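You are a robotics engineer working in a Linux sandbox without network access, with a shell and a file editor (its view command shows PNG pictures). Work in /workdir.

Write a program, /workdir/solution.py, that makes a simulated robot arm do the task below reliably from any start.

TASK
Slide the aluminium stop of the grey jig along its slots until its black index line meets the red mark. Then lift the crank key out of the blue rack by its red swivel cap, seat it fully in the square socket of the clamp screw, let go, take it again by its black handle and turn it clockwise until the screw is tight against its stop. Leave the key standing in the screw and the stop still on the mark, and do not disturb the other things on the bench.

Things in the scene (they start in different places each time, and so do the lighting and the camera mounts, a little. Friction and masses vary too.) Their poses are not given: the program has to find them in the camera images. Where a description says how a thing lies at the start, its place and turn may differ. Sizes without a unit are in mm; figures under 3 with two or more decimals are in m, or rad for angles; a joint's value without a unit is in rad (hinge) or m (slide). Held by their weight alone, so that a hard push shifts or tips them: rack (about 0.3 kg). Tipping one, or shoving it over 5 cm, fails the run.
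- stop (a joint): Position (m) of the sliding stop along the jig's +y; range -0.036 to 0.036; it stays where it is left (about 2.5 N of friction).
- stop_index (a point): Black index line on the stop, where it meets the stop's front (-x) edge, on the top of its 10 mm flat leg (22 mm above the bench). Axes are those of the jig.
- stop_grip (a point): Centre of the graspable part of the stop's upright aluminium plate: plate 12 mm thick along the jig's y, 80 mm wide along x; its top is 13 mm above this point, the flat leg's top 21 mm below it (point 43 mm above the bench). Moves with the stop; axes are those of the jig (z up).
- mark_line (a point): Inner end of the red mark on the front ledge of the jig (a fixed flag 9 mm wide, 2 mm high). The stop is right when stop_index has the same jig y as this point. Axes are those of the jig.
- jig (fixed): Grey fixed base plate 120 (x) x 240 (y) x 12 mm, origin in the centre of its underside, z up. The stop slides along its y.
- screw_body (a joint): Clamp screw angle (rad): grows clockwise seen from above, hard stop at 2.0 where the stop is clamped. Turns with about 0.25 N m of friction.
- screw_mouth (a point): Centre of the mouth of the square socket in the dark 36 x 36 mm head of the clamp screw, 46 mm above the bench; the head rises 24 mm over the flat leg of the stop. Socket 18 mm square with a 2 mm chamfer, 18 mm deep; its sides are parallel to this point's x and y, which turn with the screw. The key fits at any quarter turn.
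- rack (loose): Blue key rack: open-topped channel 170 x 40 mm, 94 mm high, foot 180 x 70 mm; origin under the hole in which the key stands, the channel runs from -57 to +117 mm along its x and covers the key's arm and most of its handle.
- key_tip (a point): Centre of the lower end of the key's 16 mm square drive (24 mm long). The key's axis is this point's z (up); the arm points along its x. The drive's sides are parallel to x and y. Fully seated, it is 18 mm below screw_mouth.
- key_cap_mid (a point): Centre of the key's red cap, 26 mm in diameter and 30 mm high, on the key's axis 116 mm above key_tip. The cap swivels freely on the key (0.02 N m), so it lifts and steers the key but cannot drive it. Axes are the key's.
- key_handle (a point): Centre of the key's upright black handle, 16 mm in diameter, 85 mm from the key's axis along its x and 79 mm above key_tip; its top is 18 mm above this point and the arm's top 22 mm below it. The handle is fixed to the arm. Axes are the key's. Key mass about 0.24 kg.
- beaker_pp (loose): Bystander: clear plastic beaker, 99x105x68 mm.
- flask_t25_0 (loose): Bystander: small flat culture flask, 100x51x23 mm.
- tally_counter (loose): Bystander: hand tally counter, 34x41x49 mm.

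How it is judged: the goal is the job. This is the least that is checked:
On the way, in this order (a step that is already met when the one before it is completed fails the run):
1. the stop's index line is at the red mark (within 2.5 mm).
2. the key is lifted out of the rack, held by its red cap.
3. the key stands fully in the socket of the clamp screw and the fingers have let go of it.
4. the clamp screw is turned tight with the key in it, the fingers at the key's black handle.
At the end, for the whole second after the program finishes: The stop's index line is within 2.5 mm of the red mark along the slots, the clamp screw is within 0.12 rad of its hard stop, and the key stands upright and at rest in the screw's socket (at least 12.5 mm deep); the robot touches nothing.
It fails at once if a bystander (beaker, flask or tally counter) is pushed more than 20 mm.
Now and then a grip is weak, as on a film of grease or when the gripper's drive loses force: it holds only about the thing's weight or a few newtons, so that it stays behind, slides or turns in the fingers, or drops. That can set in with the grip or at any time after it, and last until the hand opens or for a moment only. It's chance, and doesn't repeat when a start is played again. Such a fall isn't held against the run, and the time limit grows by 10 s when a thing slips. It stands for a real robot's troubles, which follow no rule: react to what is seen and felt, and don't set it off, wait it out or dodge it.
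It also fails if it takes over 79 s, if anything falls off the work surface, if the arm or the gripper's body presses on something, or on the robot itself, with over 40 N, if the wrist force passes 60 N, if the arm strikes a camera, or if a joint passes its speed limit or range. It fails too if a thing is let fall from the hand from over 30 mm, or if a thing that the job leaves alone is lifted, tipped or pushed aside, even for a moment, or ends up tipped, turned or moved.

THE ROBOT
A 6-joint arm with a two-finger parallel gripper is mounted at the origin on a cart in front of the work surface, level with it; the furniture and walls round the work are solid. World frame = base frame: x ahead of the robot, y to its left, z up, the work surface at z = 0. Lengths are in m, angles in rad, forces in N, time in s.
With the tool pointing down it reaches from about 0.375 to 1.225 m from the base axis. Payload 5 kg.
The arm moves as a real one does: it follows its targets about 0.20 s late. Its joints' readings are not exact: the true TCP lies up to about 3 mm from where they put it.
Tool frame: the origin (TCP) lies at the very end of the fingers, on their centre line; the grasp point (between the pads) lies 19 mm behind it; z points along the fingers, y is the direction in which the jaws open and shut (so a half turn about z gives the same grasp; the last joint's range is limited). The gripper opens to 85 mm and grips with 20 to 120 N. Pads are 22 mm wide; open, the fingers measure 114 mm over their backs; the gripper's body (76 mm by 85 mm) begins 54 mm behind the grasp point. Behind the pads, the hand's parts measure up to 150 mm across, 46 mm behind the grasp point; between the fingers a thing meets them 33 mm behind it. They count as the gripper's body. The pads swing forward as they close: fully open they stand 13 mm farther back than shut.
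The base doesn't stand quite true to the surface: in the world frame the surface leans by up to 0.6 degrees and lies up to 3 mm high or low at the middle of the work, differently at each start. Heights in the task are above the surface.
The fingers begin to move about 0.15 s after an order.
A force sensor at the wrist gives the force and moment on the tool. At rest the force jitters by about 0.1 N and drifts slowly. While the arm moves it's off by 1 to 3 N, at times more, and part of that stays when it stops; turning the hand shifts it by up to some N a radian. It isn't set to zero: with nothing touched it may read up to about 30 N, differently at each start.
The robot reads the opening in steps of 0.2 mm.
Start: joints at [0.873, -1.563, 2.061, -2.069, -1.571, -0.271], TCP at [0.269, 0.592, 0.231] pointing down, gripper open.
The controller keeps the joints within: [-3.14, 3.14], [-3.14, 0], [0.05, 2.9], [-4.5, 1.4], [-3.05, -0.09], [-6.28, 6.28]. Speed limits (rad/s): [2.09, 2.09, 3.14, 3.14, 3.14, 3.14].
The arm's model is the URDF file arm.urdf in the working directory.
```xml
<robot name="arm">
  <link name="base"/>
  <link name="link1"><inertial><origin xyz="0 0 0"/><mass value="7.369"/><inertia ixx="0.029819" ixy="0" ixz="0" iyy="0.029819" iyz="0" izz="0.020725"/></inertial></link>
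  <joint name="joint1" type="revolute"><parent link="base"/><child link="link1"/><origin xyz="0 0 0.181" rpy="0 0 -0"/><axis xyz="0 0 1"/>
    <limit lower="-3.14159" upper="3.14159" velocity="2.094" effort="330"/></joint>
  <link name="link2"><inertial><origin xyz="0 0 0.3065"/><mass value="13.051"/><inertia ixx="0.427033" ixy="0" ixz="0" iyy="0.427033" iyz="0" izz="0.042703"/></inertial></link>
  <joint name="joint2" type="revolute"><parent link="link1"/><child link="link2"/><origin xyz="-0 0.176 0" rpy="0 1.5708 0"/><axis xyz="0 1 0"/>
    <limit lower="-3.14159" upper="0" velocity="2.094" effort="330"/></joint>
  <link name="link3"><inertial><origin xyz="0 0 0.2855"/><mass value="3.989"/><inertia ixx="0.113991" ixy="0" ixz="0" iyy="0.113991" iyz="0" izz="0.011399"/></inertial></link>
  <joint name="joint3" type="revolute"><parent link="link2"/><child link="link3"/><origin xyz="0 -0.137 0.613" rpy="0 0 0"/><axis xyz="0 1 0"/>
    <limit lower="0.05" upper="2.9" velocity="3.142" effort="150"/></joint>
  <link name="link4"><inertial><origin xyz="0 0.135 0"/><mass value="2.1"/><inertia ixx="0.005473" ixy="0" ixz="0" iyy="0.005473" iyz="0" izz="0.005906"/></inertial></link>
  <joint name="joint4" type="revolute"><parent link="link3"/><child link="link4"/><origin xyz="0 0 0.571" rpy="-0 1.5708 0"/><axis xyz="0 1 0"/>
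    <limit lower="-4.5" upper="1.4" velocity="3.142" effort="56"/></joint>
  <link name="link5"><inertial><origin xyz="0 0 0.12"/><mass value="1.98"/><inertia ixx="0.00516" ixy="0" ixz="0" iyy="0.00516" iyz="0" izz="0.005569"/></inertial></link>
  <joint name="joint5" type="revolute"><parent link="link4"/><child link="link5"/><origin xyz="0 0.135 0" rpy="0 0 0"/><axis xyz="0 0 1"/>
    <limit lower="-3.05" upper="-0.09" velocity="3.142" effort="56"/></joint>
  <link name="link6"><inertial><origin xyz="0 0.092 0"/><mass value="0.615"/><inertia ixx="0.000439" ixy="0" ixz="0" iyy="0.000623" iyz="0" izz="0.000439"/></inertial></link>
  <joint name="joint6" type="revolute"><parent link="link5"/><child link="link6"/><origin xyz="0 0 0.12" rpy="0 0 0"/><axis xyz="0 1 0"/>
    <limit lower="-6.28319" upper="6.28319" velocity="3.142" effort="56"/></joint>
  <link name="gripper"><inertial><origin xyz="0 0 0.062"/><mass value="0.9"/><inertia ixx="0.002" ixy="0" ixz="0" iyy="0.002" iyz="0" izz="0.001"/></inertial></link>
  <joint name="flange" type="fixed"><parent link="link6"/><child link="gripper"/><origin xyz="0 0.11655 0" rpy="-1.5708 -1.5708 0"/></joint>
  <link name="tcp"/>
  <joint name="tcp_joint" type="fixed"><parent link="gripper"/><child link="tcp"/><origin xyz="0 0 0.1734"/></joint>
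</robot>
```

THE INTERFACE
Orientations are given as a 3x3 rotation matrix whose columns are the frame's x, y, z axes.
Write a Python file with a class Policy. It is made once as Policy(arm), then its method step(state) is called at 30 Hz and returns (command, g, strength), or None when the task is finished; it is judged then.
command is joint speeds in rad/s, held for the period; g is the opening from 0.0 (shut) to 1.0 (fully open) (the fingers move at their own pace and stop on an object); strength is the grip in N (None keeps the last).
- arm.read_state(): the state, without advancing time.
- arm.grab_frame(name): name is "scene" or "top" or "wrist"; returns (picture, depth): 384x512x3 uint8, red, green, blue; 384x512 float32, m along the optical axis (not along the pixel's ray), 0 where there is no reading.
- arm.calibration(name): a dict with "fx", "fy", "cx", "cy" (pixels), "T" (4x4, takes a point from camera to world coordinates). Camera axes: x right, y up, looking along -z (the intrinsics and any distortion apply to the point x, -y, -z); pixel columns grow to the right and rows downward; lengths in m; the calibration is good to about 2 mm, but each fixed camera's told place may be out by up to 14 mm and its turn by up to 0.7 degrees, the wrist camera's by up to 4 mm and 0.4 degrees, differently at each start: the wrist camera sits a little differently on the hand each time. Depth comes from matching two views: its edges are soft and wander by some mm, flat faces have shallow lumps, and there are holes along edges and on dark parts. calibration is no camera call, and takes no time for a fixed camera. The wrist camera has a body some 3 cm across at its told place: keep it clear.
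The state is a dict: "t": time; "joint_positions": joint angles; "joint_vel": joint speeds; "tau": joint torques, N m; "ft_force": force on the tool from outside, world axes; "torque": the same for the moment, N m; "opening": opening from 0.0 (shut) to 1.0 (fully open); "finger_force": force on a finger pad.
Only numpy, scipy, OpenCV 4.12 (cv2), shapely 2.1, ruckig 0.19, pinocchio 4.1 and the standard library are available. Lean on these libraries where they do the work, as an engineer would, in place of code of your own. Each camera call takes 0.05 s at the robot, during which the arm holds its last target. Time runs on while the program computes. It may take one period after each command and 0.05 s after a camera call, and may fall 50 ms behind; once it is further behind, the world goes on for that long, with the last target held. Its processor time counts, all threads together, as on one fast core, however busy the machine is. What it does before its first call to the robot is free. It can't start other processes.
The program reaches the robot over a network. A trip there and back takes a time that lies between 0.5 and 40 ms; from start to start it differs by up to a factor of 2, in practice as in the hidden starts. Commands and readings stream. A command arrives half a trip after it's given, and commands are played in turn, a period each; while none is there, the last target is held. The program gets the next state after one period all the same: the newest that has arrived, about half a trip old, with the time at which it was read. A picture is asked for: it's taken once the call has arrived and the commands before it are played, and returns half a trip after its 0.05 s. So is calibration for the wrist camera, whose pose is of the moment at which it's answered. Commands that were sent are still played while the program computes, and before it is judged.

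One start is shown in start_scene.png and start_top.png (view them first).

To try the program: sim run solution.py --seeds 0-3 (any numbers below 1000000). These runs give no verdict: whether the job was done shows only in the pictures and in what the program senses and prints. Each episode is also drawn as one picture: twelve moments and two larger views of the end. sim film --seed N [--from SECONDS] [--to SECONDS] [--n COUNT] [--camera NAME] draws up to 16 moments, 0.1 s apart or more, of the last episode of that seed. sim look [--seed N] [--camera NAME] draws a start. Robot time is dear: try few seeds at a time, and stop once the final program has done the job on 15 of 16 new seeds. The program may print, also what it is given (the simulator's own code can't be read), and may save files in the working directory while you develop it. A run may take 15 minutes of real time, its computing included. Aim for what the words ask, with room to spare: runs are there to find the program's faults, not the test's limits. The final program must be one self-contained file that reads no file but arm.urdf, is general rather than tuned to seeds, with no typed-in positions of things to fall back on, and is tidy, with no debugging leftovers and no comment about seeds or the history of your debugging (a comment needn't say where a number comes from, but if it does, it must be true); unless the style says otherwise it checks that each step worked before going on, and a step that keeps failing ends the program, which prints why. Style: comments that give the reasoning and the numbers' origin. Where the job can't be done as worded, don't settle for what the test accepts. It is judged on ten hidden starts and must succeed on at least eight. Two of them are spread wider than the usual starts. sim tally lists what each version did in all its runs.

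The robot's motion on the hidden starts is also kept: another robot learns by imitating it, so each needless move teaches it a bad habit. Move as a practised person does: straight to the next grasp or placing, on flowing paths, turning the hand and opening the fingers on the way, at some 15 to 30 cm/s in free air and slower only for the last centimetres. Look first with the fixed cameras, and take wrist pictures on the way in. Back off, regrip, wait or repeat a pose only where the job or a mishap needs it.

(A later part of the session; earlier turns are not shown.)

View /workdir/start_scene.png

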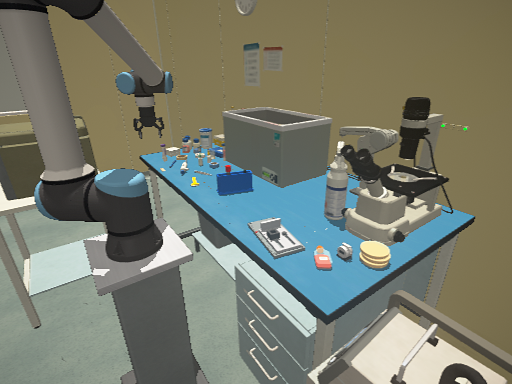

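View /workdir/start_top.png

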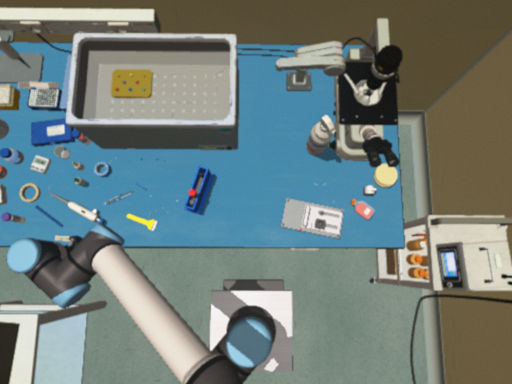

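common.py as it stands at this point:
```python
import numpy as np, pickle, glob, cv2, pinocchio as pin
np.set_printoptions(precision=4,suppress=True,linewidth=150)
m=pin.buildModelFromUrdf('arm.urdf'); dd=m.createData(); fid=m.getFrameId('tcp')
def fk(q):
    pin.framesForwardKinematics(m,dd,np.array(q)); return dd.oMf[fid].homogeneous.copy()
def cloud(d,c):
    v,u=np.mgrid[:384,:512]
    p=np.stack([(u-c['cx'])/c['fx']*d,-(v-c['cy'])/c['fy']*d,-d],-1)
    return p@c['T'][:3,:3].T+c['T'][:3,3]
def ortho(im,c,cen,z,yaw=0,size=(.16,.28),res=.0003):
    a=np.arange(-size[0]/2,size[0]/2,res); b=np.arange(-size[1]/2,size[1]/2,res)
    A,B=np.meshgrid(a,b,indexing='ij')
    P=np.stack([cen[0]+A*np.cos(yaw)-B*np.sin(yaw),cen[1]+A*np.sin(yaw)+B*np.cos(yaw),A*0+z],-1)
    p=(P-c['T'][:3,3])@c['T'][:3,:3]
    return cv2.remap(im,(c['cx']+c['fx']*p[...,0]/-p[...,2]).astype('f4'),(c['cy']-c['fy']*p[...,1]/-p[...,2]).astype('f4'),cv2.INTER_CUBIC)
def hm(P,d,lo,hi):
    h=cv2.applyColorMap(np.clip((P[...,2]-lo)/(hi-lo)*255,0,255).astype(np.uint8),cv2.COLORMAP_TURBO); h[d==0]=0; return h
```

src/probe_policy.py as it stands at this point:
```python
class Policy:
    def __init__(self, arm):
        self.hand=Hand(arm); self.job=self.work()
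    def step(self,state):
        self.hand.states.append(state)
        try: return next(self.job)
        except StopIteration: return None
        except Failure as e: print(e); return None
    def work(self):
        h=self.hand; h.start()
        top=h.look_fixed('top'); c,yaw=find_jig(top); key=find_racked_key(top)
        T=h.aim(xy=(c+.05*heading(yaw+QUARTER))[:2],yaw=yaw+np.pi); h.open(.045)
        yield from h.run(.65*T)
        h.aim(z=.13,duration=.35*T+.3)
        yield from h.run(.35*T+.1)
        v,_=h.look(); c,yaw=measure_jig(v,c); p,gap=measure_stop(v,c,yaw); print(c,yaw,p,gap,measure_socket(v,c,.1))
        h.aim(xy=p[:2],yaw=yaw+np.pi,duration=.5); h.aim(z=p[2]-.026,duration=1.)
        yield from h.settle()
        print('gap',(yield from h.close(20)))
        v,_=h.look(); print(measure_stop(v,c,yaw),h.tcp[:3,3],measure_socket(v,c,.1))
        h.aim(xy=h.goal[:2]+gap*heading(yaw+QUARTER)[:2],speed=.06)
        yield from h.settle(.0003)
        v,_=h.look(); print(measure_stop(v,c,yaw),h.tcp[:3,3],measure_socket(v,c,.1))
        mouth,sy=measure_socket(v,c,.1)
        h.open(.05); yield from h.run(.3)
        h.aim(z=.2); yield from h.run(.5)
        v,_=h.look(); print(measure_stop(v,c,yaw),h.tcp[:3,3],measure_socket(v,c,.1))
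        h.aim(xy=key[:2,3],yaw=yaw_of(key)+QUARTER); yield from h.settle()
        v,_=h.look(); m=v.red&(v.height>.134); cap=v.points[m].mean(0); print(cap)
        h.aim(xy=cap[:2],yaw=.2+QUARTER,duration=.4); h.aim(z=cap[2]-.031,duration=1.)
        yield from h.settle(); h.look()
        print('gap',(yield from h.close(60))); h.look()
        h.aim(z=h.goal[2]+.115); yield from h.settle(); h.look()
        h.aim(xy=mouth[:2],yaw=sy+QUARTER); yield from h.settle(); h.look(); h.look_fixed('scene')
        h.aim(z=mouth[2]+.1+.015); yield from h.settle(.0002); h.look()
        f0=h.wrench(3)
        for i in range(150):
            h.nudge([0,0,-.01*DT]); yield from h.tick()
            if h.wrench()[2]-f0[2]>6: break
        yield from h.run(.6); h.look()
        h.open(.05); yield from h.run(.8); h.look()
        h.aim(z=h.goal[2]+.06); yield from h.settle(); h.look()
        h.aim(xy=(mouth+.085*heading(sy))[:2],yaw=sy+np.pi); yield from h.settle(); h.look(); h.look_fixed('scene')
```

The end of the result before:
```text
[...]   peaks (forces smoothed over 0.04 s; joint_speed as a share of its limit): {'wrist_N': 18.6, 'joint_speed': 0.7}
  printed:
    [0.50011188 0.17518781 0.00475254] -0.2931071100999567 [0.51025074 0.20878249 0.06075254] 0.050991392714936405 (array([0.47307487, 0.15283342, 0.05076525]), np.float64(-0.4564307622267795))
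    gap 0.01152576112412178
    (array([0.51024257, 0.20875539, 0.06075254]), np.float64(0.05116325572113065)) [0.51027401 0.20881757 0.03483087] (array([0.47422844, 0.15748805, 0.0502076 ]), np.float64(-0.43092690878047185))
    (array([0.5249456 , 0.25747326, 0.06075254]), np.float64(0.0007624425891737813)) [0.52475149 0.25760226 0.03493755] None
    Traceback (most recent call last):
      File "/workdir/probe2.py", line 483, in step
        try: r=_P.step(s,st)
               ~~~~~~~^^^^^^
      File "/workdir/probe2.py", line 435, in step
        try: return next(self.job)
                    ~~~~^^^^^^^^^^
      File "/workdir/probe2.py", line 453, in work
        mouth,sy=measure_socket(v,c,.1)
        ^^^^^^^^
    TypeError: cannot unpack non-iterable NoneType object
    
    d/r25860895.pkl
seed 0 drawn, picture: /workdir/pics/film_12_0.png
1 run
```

```bash
cd /workdir; cat >> common.py <<'E'
def load(f=None):
    import os
    return pickle.load(open(f or max(glob.glob('d/r*.pkl'),key=os.path.getmtime),'rb'))
def sheet(L,idx=None,cols=3,s=1):
    I=[]
    for k,(p,d,c,t) in enumerate(L['views']):
        if idx is None or k in idx:
            i=cv2.resize((255*(p[...,::-1]/255)**.7).astype('u1'),None,fx=s,fy=s,interpolation=cv2.INTER_CUBIC); cv2.putText(i,f'{k} t={t:.1f}',(5,20),0,.6,(0,255,255),2); I.append(i)
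    while len(I)%cols: I.append(I[0]*0)
    cv2.imwrite('m.png',np.vstack([np.hstack(I[k:k+cols]) for k in range(0,len(I),cols)]))
def trace(L,a,b,n=1):
    for st,p,T,o in L['log'][::n]:
        if a<=st['t']<=b: print('%.2f'%st['t'],np.round(T[:3,3]*1000,1),np.round((p[:3]-T[:3,3])*1000,1),'%.3f'%p[3],np.round(st['ft_force'],1),np.round(st['torque'],2),'%.1f %.0f'%(st['opening']*85,st['finger_force']))
E
python3 -c "
from common import *
L=load(); trace(L,3.5,7,2); sheet(L,[2,3,4])"
```

View /workdir/m.png

```text
3.56 [510.2 208.8  37.2] [ 0.1  0.  -2.4] 2.848 [-0.3  2.2 -7.8] [ 0.14 -0.03 -0.02] 45.0 0
3.62 [510.2 208.8  36.1] [ 0.1  0.  -1.3] 2.848 [-0.5  2.3 -7.9] [ 0.15 -0.03 -0.02] 45.0 0
3.69 [510.2 208.8  35.4] [ 0.   0.  -0.7] 2.848 [-0.4  2.4 -7.6] [ 0.15 -0.02 -0.01] 45.0 0
3.76 [510.2 208.8  35.1] [ 0.   0.  -0.4] 2.848 [-0.3  2.4 -7.5] [ 0.14 -0.03 -0.02] 45.0 0
3.83 [510.2 208.8  35. ] [ 0.   0.  -0.2] 2.848 [-0.4  2.4 -7.5] [ 0.14 -0.02 -0.02] 43.6 0
3.89 [510.2 208.8  34.9] [ 0.   0.  -0.1] 2.848 [-0.3  2.5 -7.6] [ 0.15 -0.03 -0.01] 34.2 0
3.96 [510.2 208.8  34.8] [ 0.  -0.  -0.1] 2.848 [-0.3  2.4 -7.5] [ 0.12 -0.03 -0.01] 24.4 0
4.03 [510.2 208.8  34.8] [ 0. -0. -0.] 2.848 [-0.4  2.5 -7.5] [ 0.14 -0.04 -0.04] 14.4 0
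4.09 [510.3 208.8  34.8] [-0.  -0.  -0.1] 2.848 [-2.7  2.5 -3.2] [ 0.26  0.54 -0.12] 11.5 28
4.21 [510.3 208.8  34.8] [ 0.   0.1 -0.1] 2.848 [-2.6  2.4 -3.6] [ 0.27  0.54 -0.13] 11.5 27
4.28 [510.3 208.8  34.8] [ 0.2  0.7 -0.1] 2.848 [-2.6  2.2 -3.4] [ 0.22  0.57 -0.13] 11.5 27
4.34 [510.3 208.9  34.8] [ 0.7  2.1 -0.1] 2.848 [-3.9  0.7 -2.1] [-0.17  0.87 -0.12] 11.5 28
4.41 [510.3 209.2  34.8] [ 1.3  4.3 -0.1] 2.848 [-4.4  0.9 -1.3] [-0.15  1.   -0.11] 11.5 28
4.47 [510.6 210.   34.8] [ 2.1  6.9 -0.1] 2.848 [-4.4  0.8 -1.2] [-0.17  1.06 -0.11] 11.5 28
4.54 [511.  211.5  34.8] [ 3.   9.8 -0.1] 2.848 [-4.9  0.7 -0.5] [-0.17  1.19 -0.09] 11.5 28
4.61 [511.7 213.8  34.8] [ 3.8 12.5 -0.1] 2.848 [-5.6  0.7  0.4] [-0.16  1.37 -0.1 ] 11.5 28
4.67 [512.7 217.   34.8] [ 4.5 14.8 -0.1] 2.848 [-6.5  0.3  1.2] [-0.11  1.59 -0.13] 11.5 28
4.74 [513.9 221.   34.8] [ 5.  16.4 -0.1] 2.848 [-7.4  0.6  2.6] [-0.06  1.88 -0.11] 11.5 28
4.81 [515.2 225.6  34.8] [ 5.3 17.1 -0.1] 2.848 [-8.7  0.9  3.6] [ 0.02  2.18 -0.13] 11.5 28
4.88 [516.7 230.5  34.8] [ 5.2 16.8 -0.1] 2.848 [-9.4  1.2  4.7] [ 0.09  2.42 -0.14] 11.5 29
4.94 [518.2 235.6  34.9] [ 4.9 15.7 -0.1] 2.848 [-9.8  2.1  6.1] [ 0.18  2.64 -0.14] 11.5 29
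5.01 [519.7 240.6  34.9] [ 4.3 13.7 -0.1] 2.848 [-10.4   2.    6.5] [ 0.25  2.79 -0.14] 11.5 29
5.08 [521.  245.1  34.9] [ 3.6 11.2 -0.1] 2.848 [-11.    2.2   6.6] [ 0.3   2.88 -0.15] 11.5 29
5.14 [522.2 249.   34.9] [ 2.7  8.3 -0.1] 2.848 [-11.9   2.5   6.6] [ 0.36  2.93 -0.15] 11.5 29
5.21 [523.1 252.1  34.9] [ 1.9  5.5 -0.2] 2.848 [-11.3   2.6   7.4] [ 0.4   2.94 -0.15] 11.5 29
5.28 [523.8 254.4  34.9] [ 1.2  3.2 -0.2] 2.848 [-11.    2.6   7.5] [ 0.4   2.85 -0.15] 11.5 29
5.34 [524.2 255.8  34.9] [ 0.8  1.8 -0.2] 2.848 [-10.9   3.    7.6] [ 0.41  2.84 -0.16] 11.5 29
5.41 [524.5 256.7  34.9] [ 0.5  0.9 -0.2] 2.848 [-11.    3.1   7.4] [ 0.4   2.83 -0.15] 11.5 29
5.47 [524.6 257.2  34.9] [ 0.4  0.4 -0.2] 2.848 [-10.9   2.8   7.7] [ 0.39  2.84 -0.15] 11.5 29
5.54 [524.7 257.5  34.9] [ 0.3  0.1 -0.2] 2.848 [-10.8   2.7   7.6] [ 0.4   2.81 -0.15] 11.5 29
5.61 [524.8 257.6  34.9] [ 0.2 -0.  -0.2] 2.848 [-10.8   2.9   7.6] [ 0.4   2.81 -0.13] 11.5 29
```

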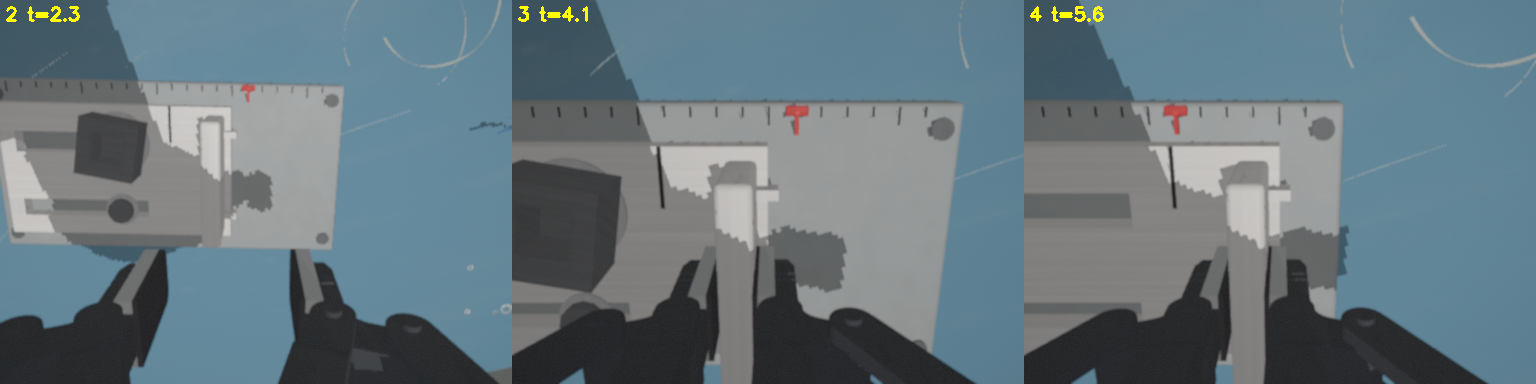

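```bash
cd /workdir; python3 - <<'E'
s=open('src/probe_policy.py').read()
s=s.replace("        mouth,sy=measure_socket(v,c,.1)\n","").replace("        h.aim(xy=p[:2],yaw","        mouth,sy=measure_socket(v,c,.1)\n        h.aim(xy=p[:2],yaw")
open('src/probe_policy.py','w').write(s)
E
cat src/a_head.py src/b_vision.py src/d_hand.py src/probe_policy.py src/z_log.py > probe2.py; sim run probe2.py --seeds 0;python3 -c "
from common import *
L=load(); trace(L,9.5,22,3); sheet(L,range(5,30),4)"
```

View /workdir/m.png

```text
seed 0: ran (22.93 s, 0.06 s of it while the program computed)
  peaks (forces smoothed over 0.04 s; joint_speed as a share of its limit): {'wrist_N': 23.3, 'joint_speed': 0.7}
  printed:
    [0.50011188 0.17518781 0.00475254] -0.2931071100999567 [0.51025074 0.20878249 0.06075254] 0.050991392714936405 (array([0.47307487, 0.15283342, 0.05076525]), np.float64(-0.4564307622267795))
    gap 0.01152576112412178
    (array([0.51024257, 0.20875539, 0.06075254]), np.float64(0.05116325572113065)) [0.51027401 0.20881757 0.03483087] (array([0.47422844, 0.15748805, 0.0502076 ]), np.float64(-0.43092690878047185))
    (array([0.5249456 , 0.25747326, 0.06075254]), np.float64(0.0007624425891737813)) [0.52475149 0.25760226 0.03493755] None
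    (array([0.52505317, 0.25782966, 0.06075254]), np.float64(0.00048506044942440985)) [0.52524845 0.25760967 0.07426874] None
    [ 0.52973664 -0.06218934  0.14004768]
    gap 0.0243961943793911
    d/r25902581.pkl
seed 0 drawn, picture: /workdir/pics/film_13_0.png
1 run
9.54 [529.7 -62.2 111.4] [ 0.1 -0.  -2.3] 1.771 [ 1.1  4.3 -8. ] [ 0.13 -0.12 -0.03] 49.9 0
9.64 [529.7 -62.2 110. ] [ 0.  -0.  -0.9] 1.771 [ 1.2  4.  -7.4] [ 0.14 -0.1  -0.05] 49.9 0
9.79 [529.7 -62.2 109.3] [ 0.  -0.  -0.2] 1.771 [ 0.8  4.3 -7.4] [ 0.14 -0.1  -0.05] 49.9 0
9.89 [529.7 -62.2 109.1] [ 0.  -0.  -0.1] 1.771 [ 0.9  4.1 -7.5] [ 0.13 -0.11 -0.04] 44.2 0
9.99 [529.7 -62.2 109.1] [ 0. -0. -0.] 1.771 [ 0.9  4.2 -7.3] [ 0.11 -0.1  -0.05] 29.4 0
10.09 [529.9 -62.3 109.3] [-0.2  0.1 -0.2] 1.771 [ 0.4  4.5 -3.6] [ 0.2   0.08 -0.04] 24.4 59
10.25 [529.9 -62.3 109.3] [-0.2  0.1  2.2] 1.771 [ 0.4  4.5 -3.8] [ 0.19  0.06 -0.04] 24.4 59
10.35 [529.6 -62.1 109.6] [ 0.1 -0.  14.5] 1.771 [  0.9   4.1 -10.5] [ 0.15 -0.11 -0.05] 24.4 59
10.45 [529.4 -62.  113.9] [ 0.4 -0.2 33.9] 1.771 [  0.7   4.8 -11.6] [ 0.15 -0.09 -0.04] 24.4 59
10.55 [529.4 -62.1 126.2] [ 0.3 -0.1 50.8] 1.771 [  1.3   4.2 -11. ] [ 0.14 -0.08 -0.03] 24.4 59
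10.65 [529.9 -62.3 146.5] [-0.1  0.1 56.5] 1.771 [  1.4   3.7 -10.1] [ 0.14 -0.12 -0.05] 24.4 59
10.75 [530.4 -62.5 171.3] [-0.6  0.3 48. ] 1.771 [ 0.9  3.3 -8.8] [ 0.13 -0.11 -0.03] 24.4 59
10.85 [530.6 -62.6 194.2] [-0.9  0.4 29.8] 1.771 [ 0.6  3.6 -9.2] [ 0.14 -0.11 -0.04] 24.4 59
10.95 [530.5 -62.5 210.2] [-0.7  0.3 13.9] 1.771 [ 1.6  3.9 -8.5] [ 0.14 -0.11 -0.04] 24.4 59
11.05 [530.1 -62.4 218.3] [-0.4  0.2  5.8] 1.771 [ 1.5  4.4 -9.1] [ 0.13 -0.09 -0.05] 24.4 59
11.15 [529.8 -62.2 221.6] [-0.1  0.   2.4] 1.771 [ 0.7  4.4 -9.8] [ 0.13 -0.11 -0.06] 24.4 59
11.25 [529.7 -62.2 223. ] [ 0.  -0.   1.1] 1.771 [ 0.9  4.3 -9.8] [ 0.14 -0.1  -0.04] 24.4 59
11.40 [529.6 -62.1 223.6] [-0.2  1.1  0.4] 1.767 [ 0.8  4.3 -9.9] [ 0.13 -0.1  -0.04] 24.4 59
11.50 [529.5 -61.8 223.8] [-1.9  7.6  0.3] 1.746 [  0.9   4.  -10.4] [ 0.09 -0.12 -0.05] 24.4 59
11.60 [528.9 -59.4 223.8] [-5.3 20.6  0.2] 1.699 [ 1.   3.4 -9.8] [ 0.   -0.14 -0.04] 24.4 59
11.70 [527.  -51.9 223.8] [-9.7 37.   0.2] 1.626 [ 1.1  2.5 -9.5] [-0.07 -0.14 -0.04] 24.4 59
11.80 [523.4 -37.4 223.9] [-14.1  52.9   0.2] 1.534 [ 1.1  2.9 -9.5] [-0.08 -0.16 -0.03] 24.4 59
11.90 [518.  -15.5 223.9] [-17.6  64.8   0.1] 1.430 [ 2.   2.7 -9.8] [-0.05 -0.15 -0.05] 24.4 59
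12.00 [511.   12.4 223.9] [-19.5  70.3   0.1] 1.328 [  2.    2.9 -10.6] [ 0.02 -0.12 -0.04] 24.4 59
12.10 [503.1  43.7 223.9] [-19.2  68.1   0.1] 1.239 [  1.8   4.5 -10.4] [ 0.11 -0.13 -0.04] 24.4 59
12.20 [494.9  75.  223.9] [-16.9  58.9   0.1] 1.172 [ 2.   4.1 -8.8] [ 0.21 -0.1  -0.04] 24.4 59
12.30 [487.4 102.9 223.9] [-12.8  44.2   0.2] 1.132 [  1.5   5.7 -10.2] [ 0.29 -0.08 -0.05] 24.4 59
12.40 [481.2 124.8 223.9] [-8.  27.5  0.2] 1.116 [  1.    6.2 -10.6] [ 0.34 -0.08 -0.05] 24.4 59
12.50 [477.  139.3 223.9] [-3.9 13.5  0.2] 1.114 [  1.8   6.4 -10. ] [ 0.32 -0.07 -0.04] 24.4 59
12.60 [474.7 147.1 223.9] [-1.6  5.7  0.2] 1.114 [ 2.3  5.6 -9.5] [ 0.24 -0.1  -0.05] 24.4 59
12.70 [473.6 150.5 223.8] [-0.5  2.3  0.2] 1.114 [ 2.2  4.5 -9.8] [ 0.16 -0.11 -0.05] 24.4 59
12.80 [473.2 151.9 223.8] [-0.1  0.9  0. ] 1.114 [ 2.4  4.8 -9.7] [ 0.13 -0.13 -0.07] 24.4 59
13.01 [473.  152.7 223.8] [ 0.1  0.1 -7.1] 1.114 [ 2.6  4.2 -9.5] [ 0.11 -0.14 -0.05] 24.4 59
13.11 [473.1 152.8 221.9] [ -0.    0.  -24.1] 1.114 [ 2.4  4.7 -8.6] [ 0.11 -0.13 -0.06] 24.4 59
13.21 [473.3 152.8 213.4] [ -0.2   0.  -36.3] 1.114 [ 2.5  4.3 -8.3] [ 0.11 -0.12 -0.05] 24.4 59
13.31 [473.5 152.8 198.4] [ -0.4   0.  -31.8] 1.114 [ 2.6  4.4 -9.8] [ 0.11 -0.14 -0.03] 24.4 59
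13.41 [473.2 152.8 182.8] [ -0.1   0.  -17. ] 1.114 [  2.7   4.7 -10.9] [ 0.13 -0.13 -0.06] 24.4 59
13.51 [472.9 152.8 173. ] [ 0.2  0.  -7.2] 1.114 [  2.2   4.9 -10.7] [ 0.11 -0.12 -0.06] 24.4 59
13.61 [472.8 152.8 168.6] [ 0.2 -0.  -2.8] 1.114 [  2.4   4.6 -10.3] [ 0.11 -0.15 -0.06] 24.4 59
13.71 [472.9 152.8 166.7] [ 0.2 -0.  -1. ] 1.114 [ 2.3  4.4 -9.9] [ 0.11 -0.12 -0.06] 24.4 59
13.81 [472.9 152.8 166. ] [ 0.2 -0.  -0.3] 1.114 [ 2.3  4.5 -9.7] [ 0.12 -0.13 -0.05] 24.4 59
13.97 [472.9 152.8 165.7] [ 0.2 -0.  -0.6] 1.114 [ 2.2  4.5 -9.6] [ 0.12 -0.13 -0.04] 24.4 59
14.07 [472.9 152.8 165.5] [ 0.2 -0.  -1.4] 1.114 [ 2.3  4.7 -9.5] [ 0.1  -0.12 -0.03] 24.4 59
14.17 [472.9 152.8 164.9] [ 0.2 -0.  -1.8] 1.114 [ 2.3  4.7 -9.5] [ 0.1  -0.14 -0.05] 24.4 59
14.27 [472.9 152.8 164. ] [ 0.2 -0.  -1.9] 1.114 [ 2.2  4.3 -9.6] [ 0.12 -0.13 -0.05] 24.4 59
14.37 [472.9 152.8 163.1] [ 0.2 -0.  -2. ] 1.114 [ 2.2  4.5 -9.6] [ 0.11 -0.13 -0.04] 24.4 59
14.47 [472.9 152.8 162.1] [ 0.2 -0.  -2. ] 1.114 [ 2.4  4.4 -9.5] [ 0.11 -0.15 -0.05] 24.4 59
14.57 [472.9 152.8 161.1] [ 0.2 -0.  -2. ] 1.114 [ 2.3  4.3 -9.5] [ 0.11 -0.14 -0.05] 24.4 59
14.67 [472.9 152.8 160.1] [ 0.2 -0.  -2. ] 1.114 [ 2.3  4.4 -9.6] [ 0.1  -0.14 -0.05] 24.4 59
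14.77 [472.9 152.8 159.1] [ 0.2 -0.  -2. ] 1.114 [ 2.4  4.6 -9.5] [ 0.11 -0.13 -0.05] 24.4 59
14.87 [472.9 152.8 158.1] [ 0.2 -0.  -2. ] 1.114 [ 2.2  4.5 -9.9] [ 0.11 -0.13 -0.05] 24.4 59
14.97 [472.9 152.8 157.1] [ 0.2 -0.  -2.1] 1.114 [ 2.3  4.5 -9.6] [ 0.11 -0.13 -0.04] 24.4 59
15.07 [472.9 152.8 156.2] [ 0.2 -0.  -2.1] 1.114 [ 2.3  4.6 -9.6] [ 0.11 -0.13 -0.05] 24.4 59
15.17 [472.9 152.8 155.1] [ 0.2 -0.  -2. ] 1.114 [ 2.1  4.6 -9.6] [ 0.11 -0.13 -0.05] 24.4 59
15.27 [472.9 152.8 154.2] [ 0.2 -0.  -2.1] 1.114 [ 2.4  4.4 -9.6] [ 0.09 -0.13 -0.05] 24.4 59
15.37 [472.9 152.8 153.2] [ 0.2 -0.  -2.1] 1.114 [ 2.4  4.4 -9.8] [ 0.11 -0.13 -0.05] 24.4 59
15.47 [472.9 152.8 152.2] [ 0.2 -0.  -2.1] 1.114 [ 2.3  4.5 -9.8] [ 0.1  -0.13 -0.04] 24.4 59
15.57 [472.9 152.8 151.2] [ 0.2 -0.  -2.1] 1.114 [ 2.5  4.3 -9.7] [ 0.11 -0.13 -0.04] 24.4 59
15.67 [472.9 152.8 150.2] [ 0.2 -0.  -2.1] 1.114 [ 2.7  4.5 -9.9] [ 0.12 -0.13 -0.05] 24.4 59
15.77 [472.9 152.8 149.2] [ 0.2 -0.  -2.1] 1.114 [ 2.5  4.5 -9.6] [ 0.11 -0.14 -0.05] 24.4 59
15.87 [472.9 152.8 148.2] [ 0.2 -0.  -2.1] 1.114 [ 2.4  4.7 -9.7] [ 0.1  -0.13 -0.04] 24.4 59
15.97 [472.9 152.8 147.2] [ 0.2 -0.  -2.1] 1.114 [ 2.4  4.7 -9.8] [ 0.12 -0.13 -0.06] 24.4 59
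16.07 [472.9 152.8 146.2] [ 0.2 -0.  -2.1] 1.114 [ 2.5  4.4 -9.7] [ 0.11 -0.13 -0.04] 24.4 59
16.17 [472.9 152.8 145.2] [ 0.2 -0.  -2.1] 1.114 [ 2.3  4.5 -9.7] [ 0.12 -0.14 -0.05] 24.4 59
16.27 [472.9 152.8 144.2] [ 0.2 -0.  -2.1] 1.114 [ 2.4  4.3 -9.6] [ 0.11 -0.13 -0.06] 24.4 59
16.37 [472.9 152.8 143.2] [ 0.2 -0.  -2.1] 1.114 [ 2.3  4.3 -9.6] [ 0.1  -0.13 -0.05] 24.4 59
16.47 [472.9 152.8 142.2] [ 0.2 -0.  -2.1] 1.114 [ 2.2  4.5 -9.6] [ 0.11 -0.14 -0.05] 24.4 59
16.57 [472.9 152.8 141.2] [ 0.2 -0.  -2.1] 1.114 [ 2.4  4.6 -9.7] [ 0.11 -0.13 -0.06] 24.4 59
16.67 [472.9 152.8 140.2] [ 0.2 -0.  -2.1] 1.114 [ 2.3  4.7 -9.6] [ 0.12 -0.12 -0.05] 24.4 59
16.77 [472.9 152.8 139.2] [ 0.2 -0.  -2.1] 1.114 [ 2.2  4.5 -9.7] [ 0.11 -0.12 -0.06] 24.4 59
16.87 [472.9 152.8 138.2] [ 0.2 -0.  -2.1] 1.114 [ 2.5  4.5 -9.7] [ 0.1  -0.12 -0.05] 24.4 59
16.97 [472.9 152.8 137.2] [ 0.2 -0.  -2.1] 1.114 [ 2.3  4.3 -9.7] [ 0.13 -0.13 -0.05] 24.4 59
17.07 [472.9 152.8 136.2] [ 0.2 -0.  -2.1] 1.114 [ 2.4  4.3 -9.6] [ 0.1  -0.13 -0.05] 24.4 59
17.17 [472.9 152.8 135.2] [ 0.2 -0.  -2.1] 1.114 [ 2.3  4.5 -9.5] [ 0.09 -0.12 -0.05] 24.4 59
17.27 [472.9 152.8 134.2] [ 0.2 -0.  -2.1] 1.114 [ 2.4  4.4 -9.7] [ 0.09 -0.13 -0.06] 24.4 59
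17.37 [472.9 152.8 133.2] [ 0.2 -0.  -1.7] 1.114 [ 1.5  4.3 -3.3] [ 0.08  0.09 -0.05] 24.4 60
17.47 [473.6 152.8 132.9] [-0.5  0.  -1.5] 1.114 [-0.5  4.6  7.9] [ 0.27  0.94 -0.04] 24.4 61
17.57 [474.  152.8 132.8] [-0.9  0.  -1.4] 1.114 [-1.3  5.  12.1] [ 0.28  1.19 -0.04] 24.4 61
17.67 [474.2 152.8 132.8] [-1.1  0.  -1.3] 1.114 [-1.7  4.8 14.2] [ 0.3   1.3  -0.04] 24.4 62
17.77 [474.3 152.8 132.8] [-1.2  0.  -1.3] 1.114 [-1.9  4.9 14.9] [ 0.31  1.35 -0.05] 24.4 62
17.87 [474.3 152.8 132.8] [-1.2  0.  -1.3] 1.114 [-1.8  4.9 15.2] [ 0.32  1.36 -0.04] 24.4 62
17.97 [474.3 152.8 132.7] [-1.2  0.  -1.3] 1.114 [-1.9  4.9 15.3] [ 0.32  1.38 -0.04] 24.4 62
18.12 [474.3 152.8 132.7] [-1.2  0.  -1.3] 1.114 [-1.8  5.  15.4] [ 0.33  1.39 -0.05] 24.4 62
18.22 [473.8 152.8 132.2] [-0.7  0.  -0.8] 1.114 [ 1.7  4.1 -7.7] [ 0.11 -0.08 -0.04] 30.2 0
18.32 [473.1 152.8 131.5] [-0.  -0.  -0.1] 1.114 [ 2.3  4.3 -7.4] [ 0.09 -0.12 -0.06] 45.0 0
18.42 [473.1 152.8 131.4] [-0. -0. -0.] 1.114 [ 2.3  4.3 -7.5] [ 0.1  -0.13 -0.04] 49.9 0
18.52 [473.1 152.8 131.4] [-0. -0. -0.] 1.114 [ 2.4  4.3 -7.4] [ 0.08 -0.13 -0.03] 49.9 0
18.62 [473.1 152.8 131.4] [-0. -0. -0.] 1.114 [ 2.3  4.3 -7.3] [ 0.1  -0.12 -0.03] 49.9 0
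18.72 [473.1 152.8 131.4] [-0. -0. -0.] 1.114 [ 2.3  4.4 -7.4] [ 0.1  -0.14 -0.05] 49.9 0
18.82 [473.1 152.8 131.4] [-0.  -0.   0.2] 1.114 [ 2.3  4.4 -7.4] [ 0.1  -0.13 -0.05] 49.9 0
18.98 [473.1 152.8 131.5] [ 0.  -0.   7.3] 1.114 [ 2.2  4.3 -7.6] [ 0.09 -0.14 -0.05] 49.9 0
19.07 [472.9 152.8 133.4] [ 0.2  0.  24.3] 1.114 [ 2.1  4.3 -8.8] [ 0.08 -0.13 -0.04] 49.9 0
19.18 [472.9 152.8 141.7] [ 0.2  0.  37.2] 1.114 [ 1.9  4.7 -8.3] [ 0.1  -0.11 -0.05] 49.9 0
19.27 [473.2 152.8 156.8] [-0.2  0.  33.5] 1.114 [ 1.6  4.4 -8. ] [ 0.11 -0.14 -0.05] 49.9 0
19.38 [473.6 152.8 172.8] [-0.6  0.  18.6] 1.114 [ 2.1  4.3 -7.3] [ 0.09 -0.14 -0.03] 49.9 0
19.48 [473.6 152.8 183.4] [-0.6  0.   8.1] 1.114 [ 2.1  4.4 -6.9] [ 0.11 -0.15 -0.04] 49.9 0
19.57 [473.4 152.8 188.2] [-0.3  0.   3.2] 1.114 [ 2.6  4.5 -7.1] [ 0.11 -0.13 -0.06] 49.9 0
19.68 [473.2 152.8 190.2] [-0.2 -0.   1.3] 1.114 [ 2.3  4.6 -7.5] [ 0.1  -0.14 -0.04] 49.9 0
19.82 [473.1 152.8 191.1] [ 0.1 -0.1  0.3] 1.117 [ 2.3  4.5 -7.5] [ 0.13 -0.12 -0.04] 49.9 0
19.93 [473.1 152.8 191.3] [ 1.  -0.5  0.1] 1.136 [ 2.3  4.5 -7.4] [ 0.11 -0.13 -0.06] 49.9 0
20.02 [473.5 152.6 191.4] [ 2.9 -1.4  0. ] 1.182 [ 2.2  4.6 -7.5] [ 0.11 -0.12 -0.05] 49.9 0
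20.12 [474.5 152.1 191.4] [ 5.6 -2.7  0. ] 1.258 [ 2.2  4.4 -7.4] [ 0.11 -0.11 -0.06] 49.9 0
20.23 [476.6 151.1 191.4] [ 8.7 -4.3  0. ] 1.366 [ 1.4  4.7 -7.6] [ 0.12 -0.1  -0.06] 49.9 0
20.32 [480.1 149.4 191.4] [11.8 -5.8  0. ] 1.502 [ 2.   4.8 -7.8] [ 0.12 -0.1  -0.05] 49.9 0
20.43 [485.  147.  191.4] [14.6 -7.2 -0. ] 1.660 [ 1.5  5.  -7.4] [ 0.14 -0.1  -0.06] 49.9 0
20.52 [491.2 144.  191.5] [16.7 -8.3 -0. ] 1.831 [ 0.9  3.9 -7.3] [ 0.15 -0.1  -0.06] 49.9 0
20.62 [498.4 140.5 191.5] [18.  -8.9 -0.1] 2.006 [ 1.4  4.  -8.1] [ 0.16 -0.09 -0.05] 49.9 0
20.73 [506.3 136.6 191.5] [18.3 -9.1 -0.1] 2.175 [ 0.2  4.2 -8.7] [ 0.15 -0.1  -0.06] 49.9 0
20.82 [514.5 132.6 191.5] [17.6 -8.7 -0.1] 2.329 [-0.1  3.9 -7.6] [ 0.15 -0.09 -0.04] 49.9 0
20.93 [522.5 128.6 191.5] [15.9 -7.9 -0.1] 2.460 [-0.4  3.2 -8.2] [ 0.14 -0.07 -0.05] 49.9 0
21.02 [529.9 125.  191.5] [13.4 -6.7 -0.1] 2.561 [-0.3  3.7 -7.4] [ 0.14 -0.08 -0.03] 49.9 0
21.12 [536.3 121.9 191.5] [10.4 -5.2 -0.1] 2.630 [ 0.6  3.8 -7.1] [ 0.14 -0.08 -0.03] 49.9 0
21.23 [541.4 119.3 191.5] [ 7.2 -3.6 -0.1] 2.669 [ 0.8  2.8 -7.2] [ 0.14 -0.06 -0.03] 49.9 0
21.32 [545.  117.5 191.5] [ 4.3 -2.1 -0. ] 2.684 [-0.   2.8 -7.4] [ 0.13 -0.07 -0.03] 49.9 0
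21.43 [547.3 116.4 191.4] [ 2. -1. -0.] 2.685 [ 0.   3.3 -7.5] [ 0.15 -0.07 -0.01] 49.9 0
21.52 [548.5 115.8 191.4] [ 0.9 -0.4 -0. ] 2.685 [-0.5  3.1 -7.5] [ 0.14 -0.05 -0.03] 49.9 0
```

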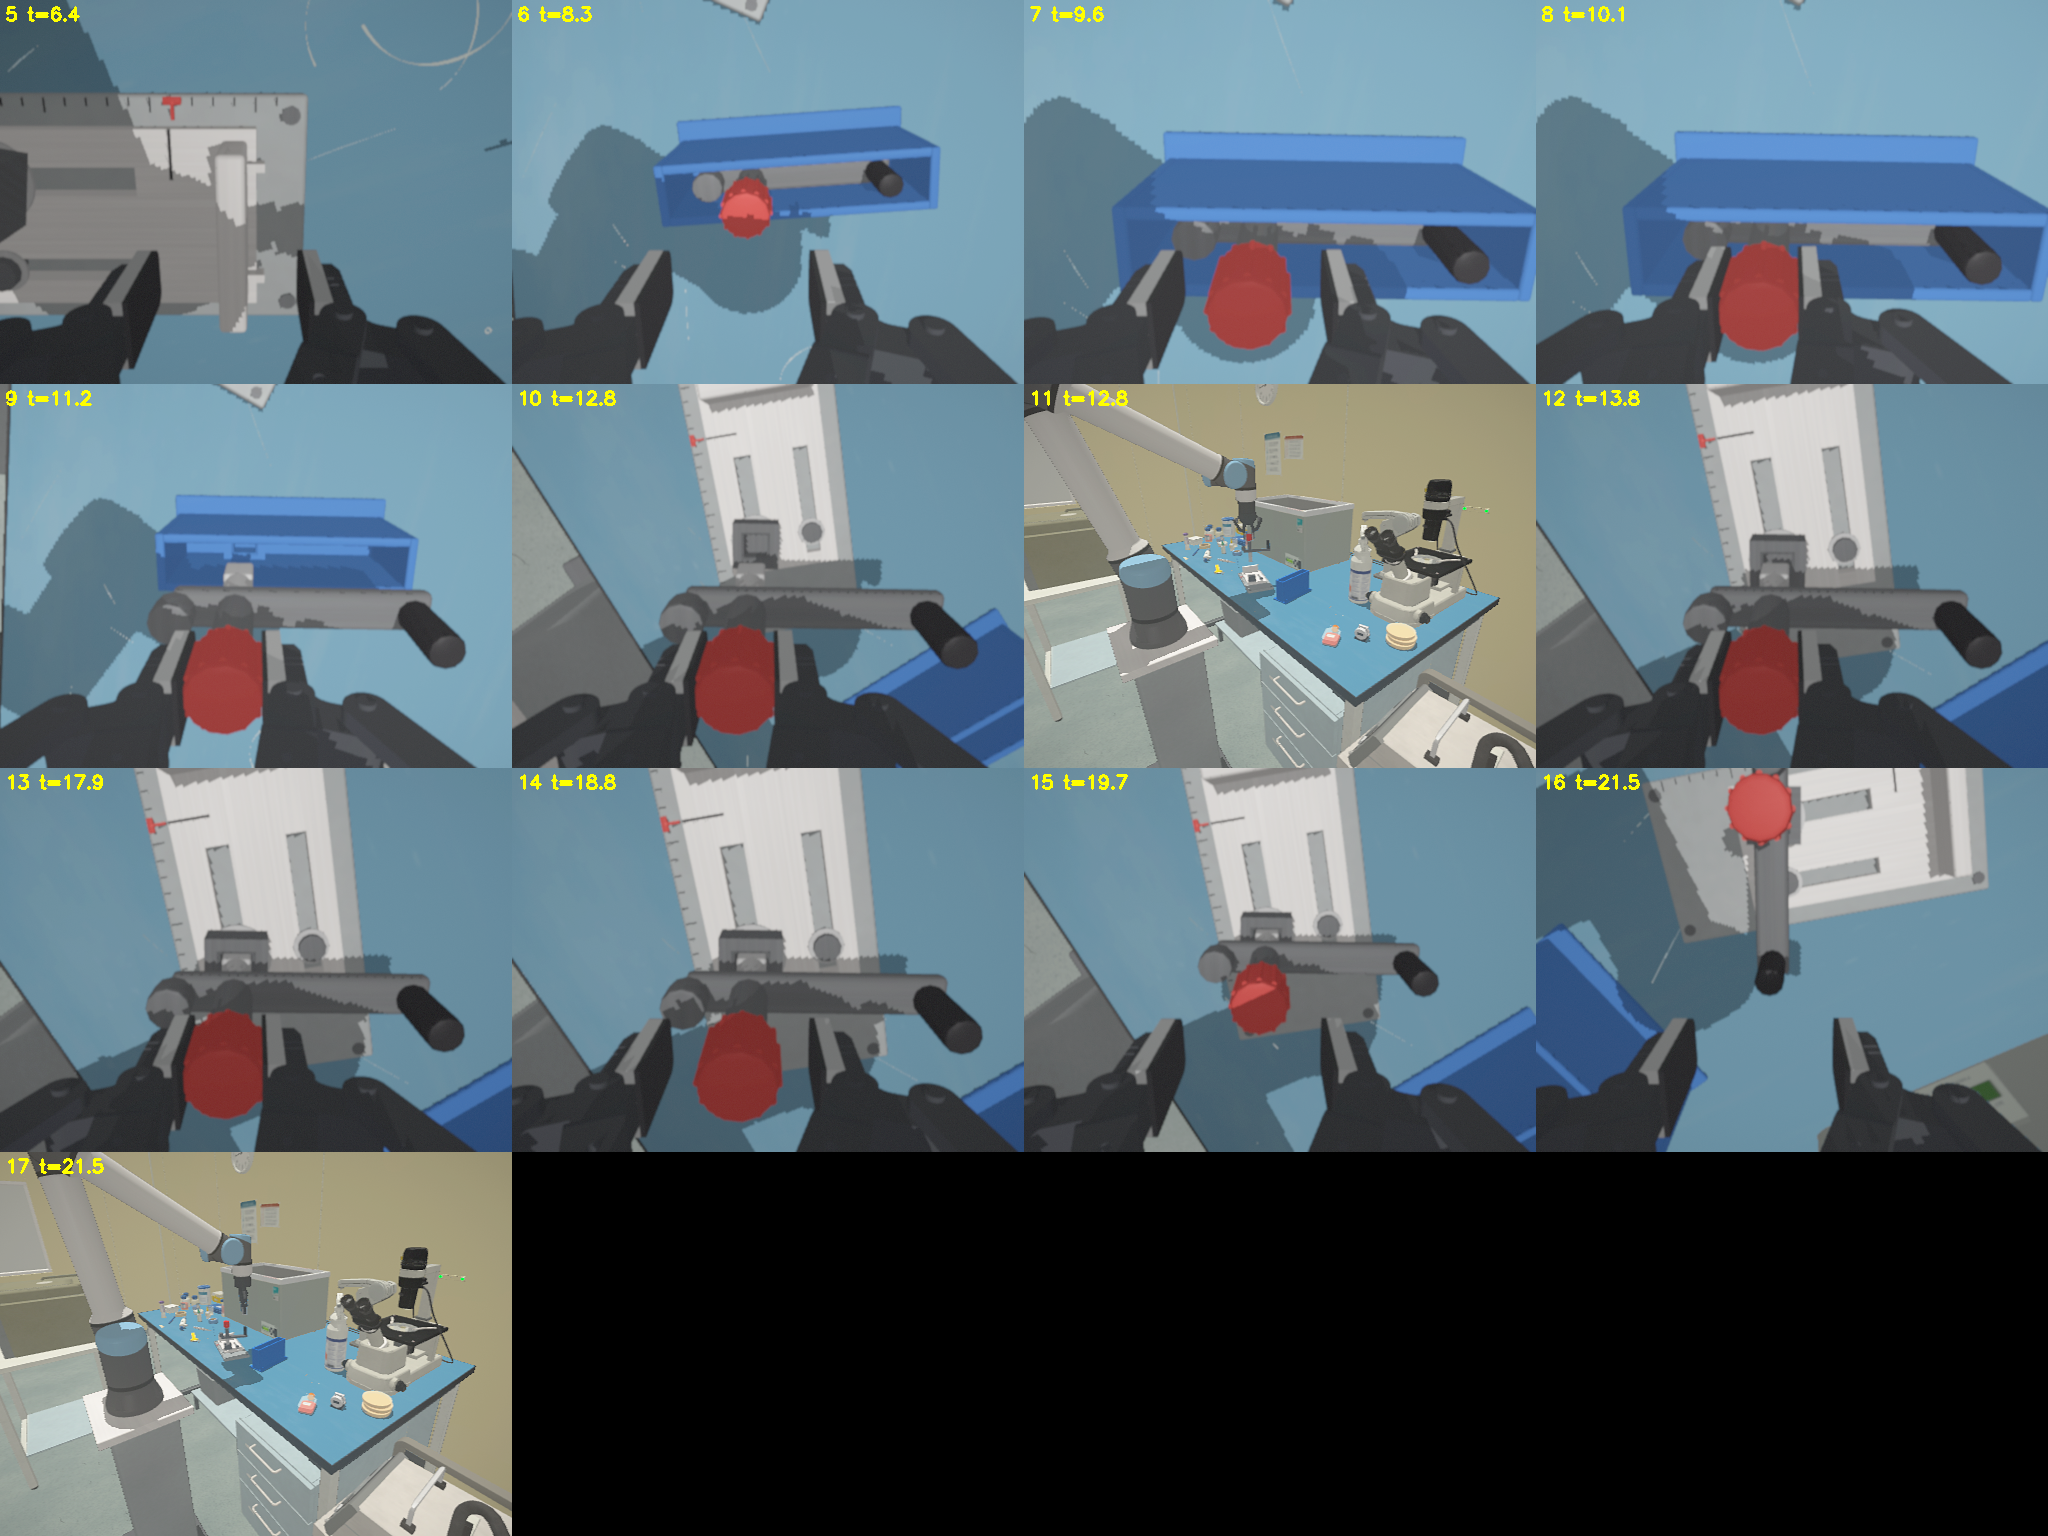

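```bash
cd /workdir; cp $(ls -t d/r*.pkl|head -1) d/probe2.pkl; python3 -c "
from common import *
exec(open('src/a_head.py').read())
L=load()
K=frame(rot_z(-.4564),[.4731,.1528,.0334])
rows=[]
for k,K in ((9,frame(rot_z(.2),[.5297,-.0622,.1232])),(14,K),(15,K),(16,K)):
    p,d,c,t=L['views'][k]; P=local(K,cloud(d,c))*1000; m=(d>0)&(abs(P[...,1])<20)&(P[...,2]>-5)&(P[...,2]<140)&(P[...,0]>-60)&(P[...,0]<110)
    q=P[m]; col=np.clip(p[m][:,::-1]*2.+40,0,255)
    can=np.zeros((600,1700,3),'u1')
    for g in range(-60,141,10):
        cv2.line(can,(240+4*g,0),(240+4*g,600),(0,90 if g%50==0 else 40,0)); cv2.line(can,(0,570-4*g),(1700,570-4*g),(0,90 if g%50==0 else 40,0))
    for (a,b,u0,v0) in ((0,2,240,570),(1,2,880,570),(0,1,1240,370)):
        can[(v0-4*q[:,b]).astype(int).clip(0,599),(u0+4*q[:,a]).astype(int).clip(0,1699)]=col
    rows.append(can)
cv2.imwrite('m.png',np.vstack([rows[0],rows[2],rows[3]]))"
```

View /workdir/m.png

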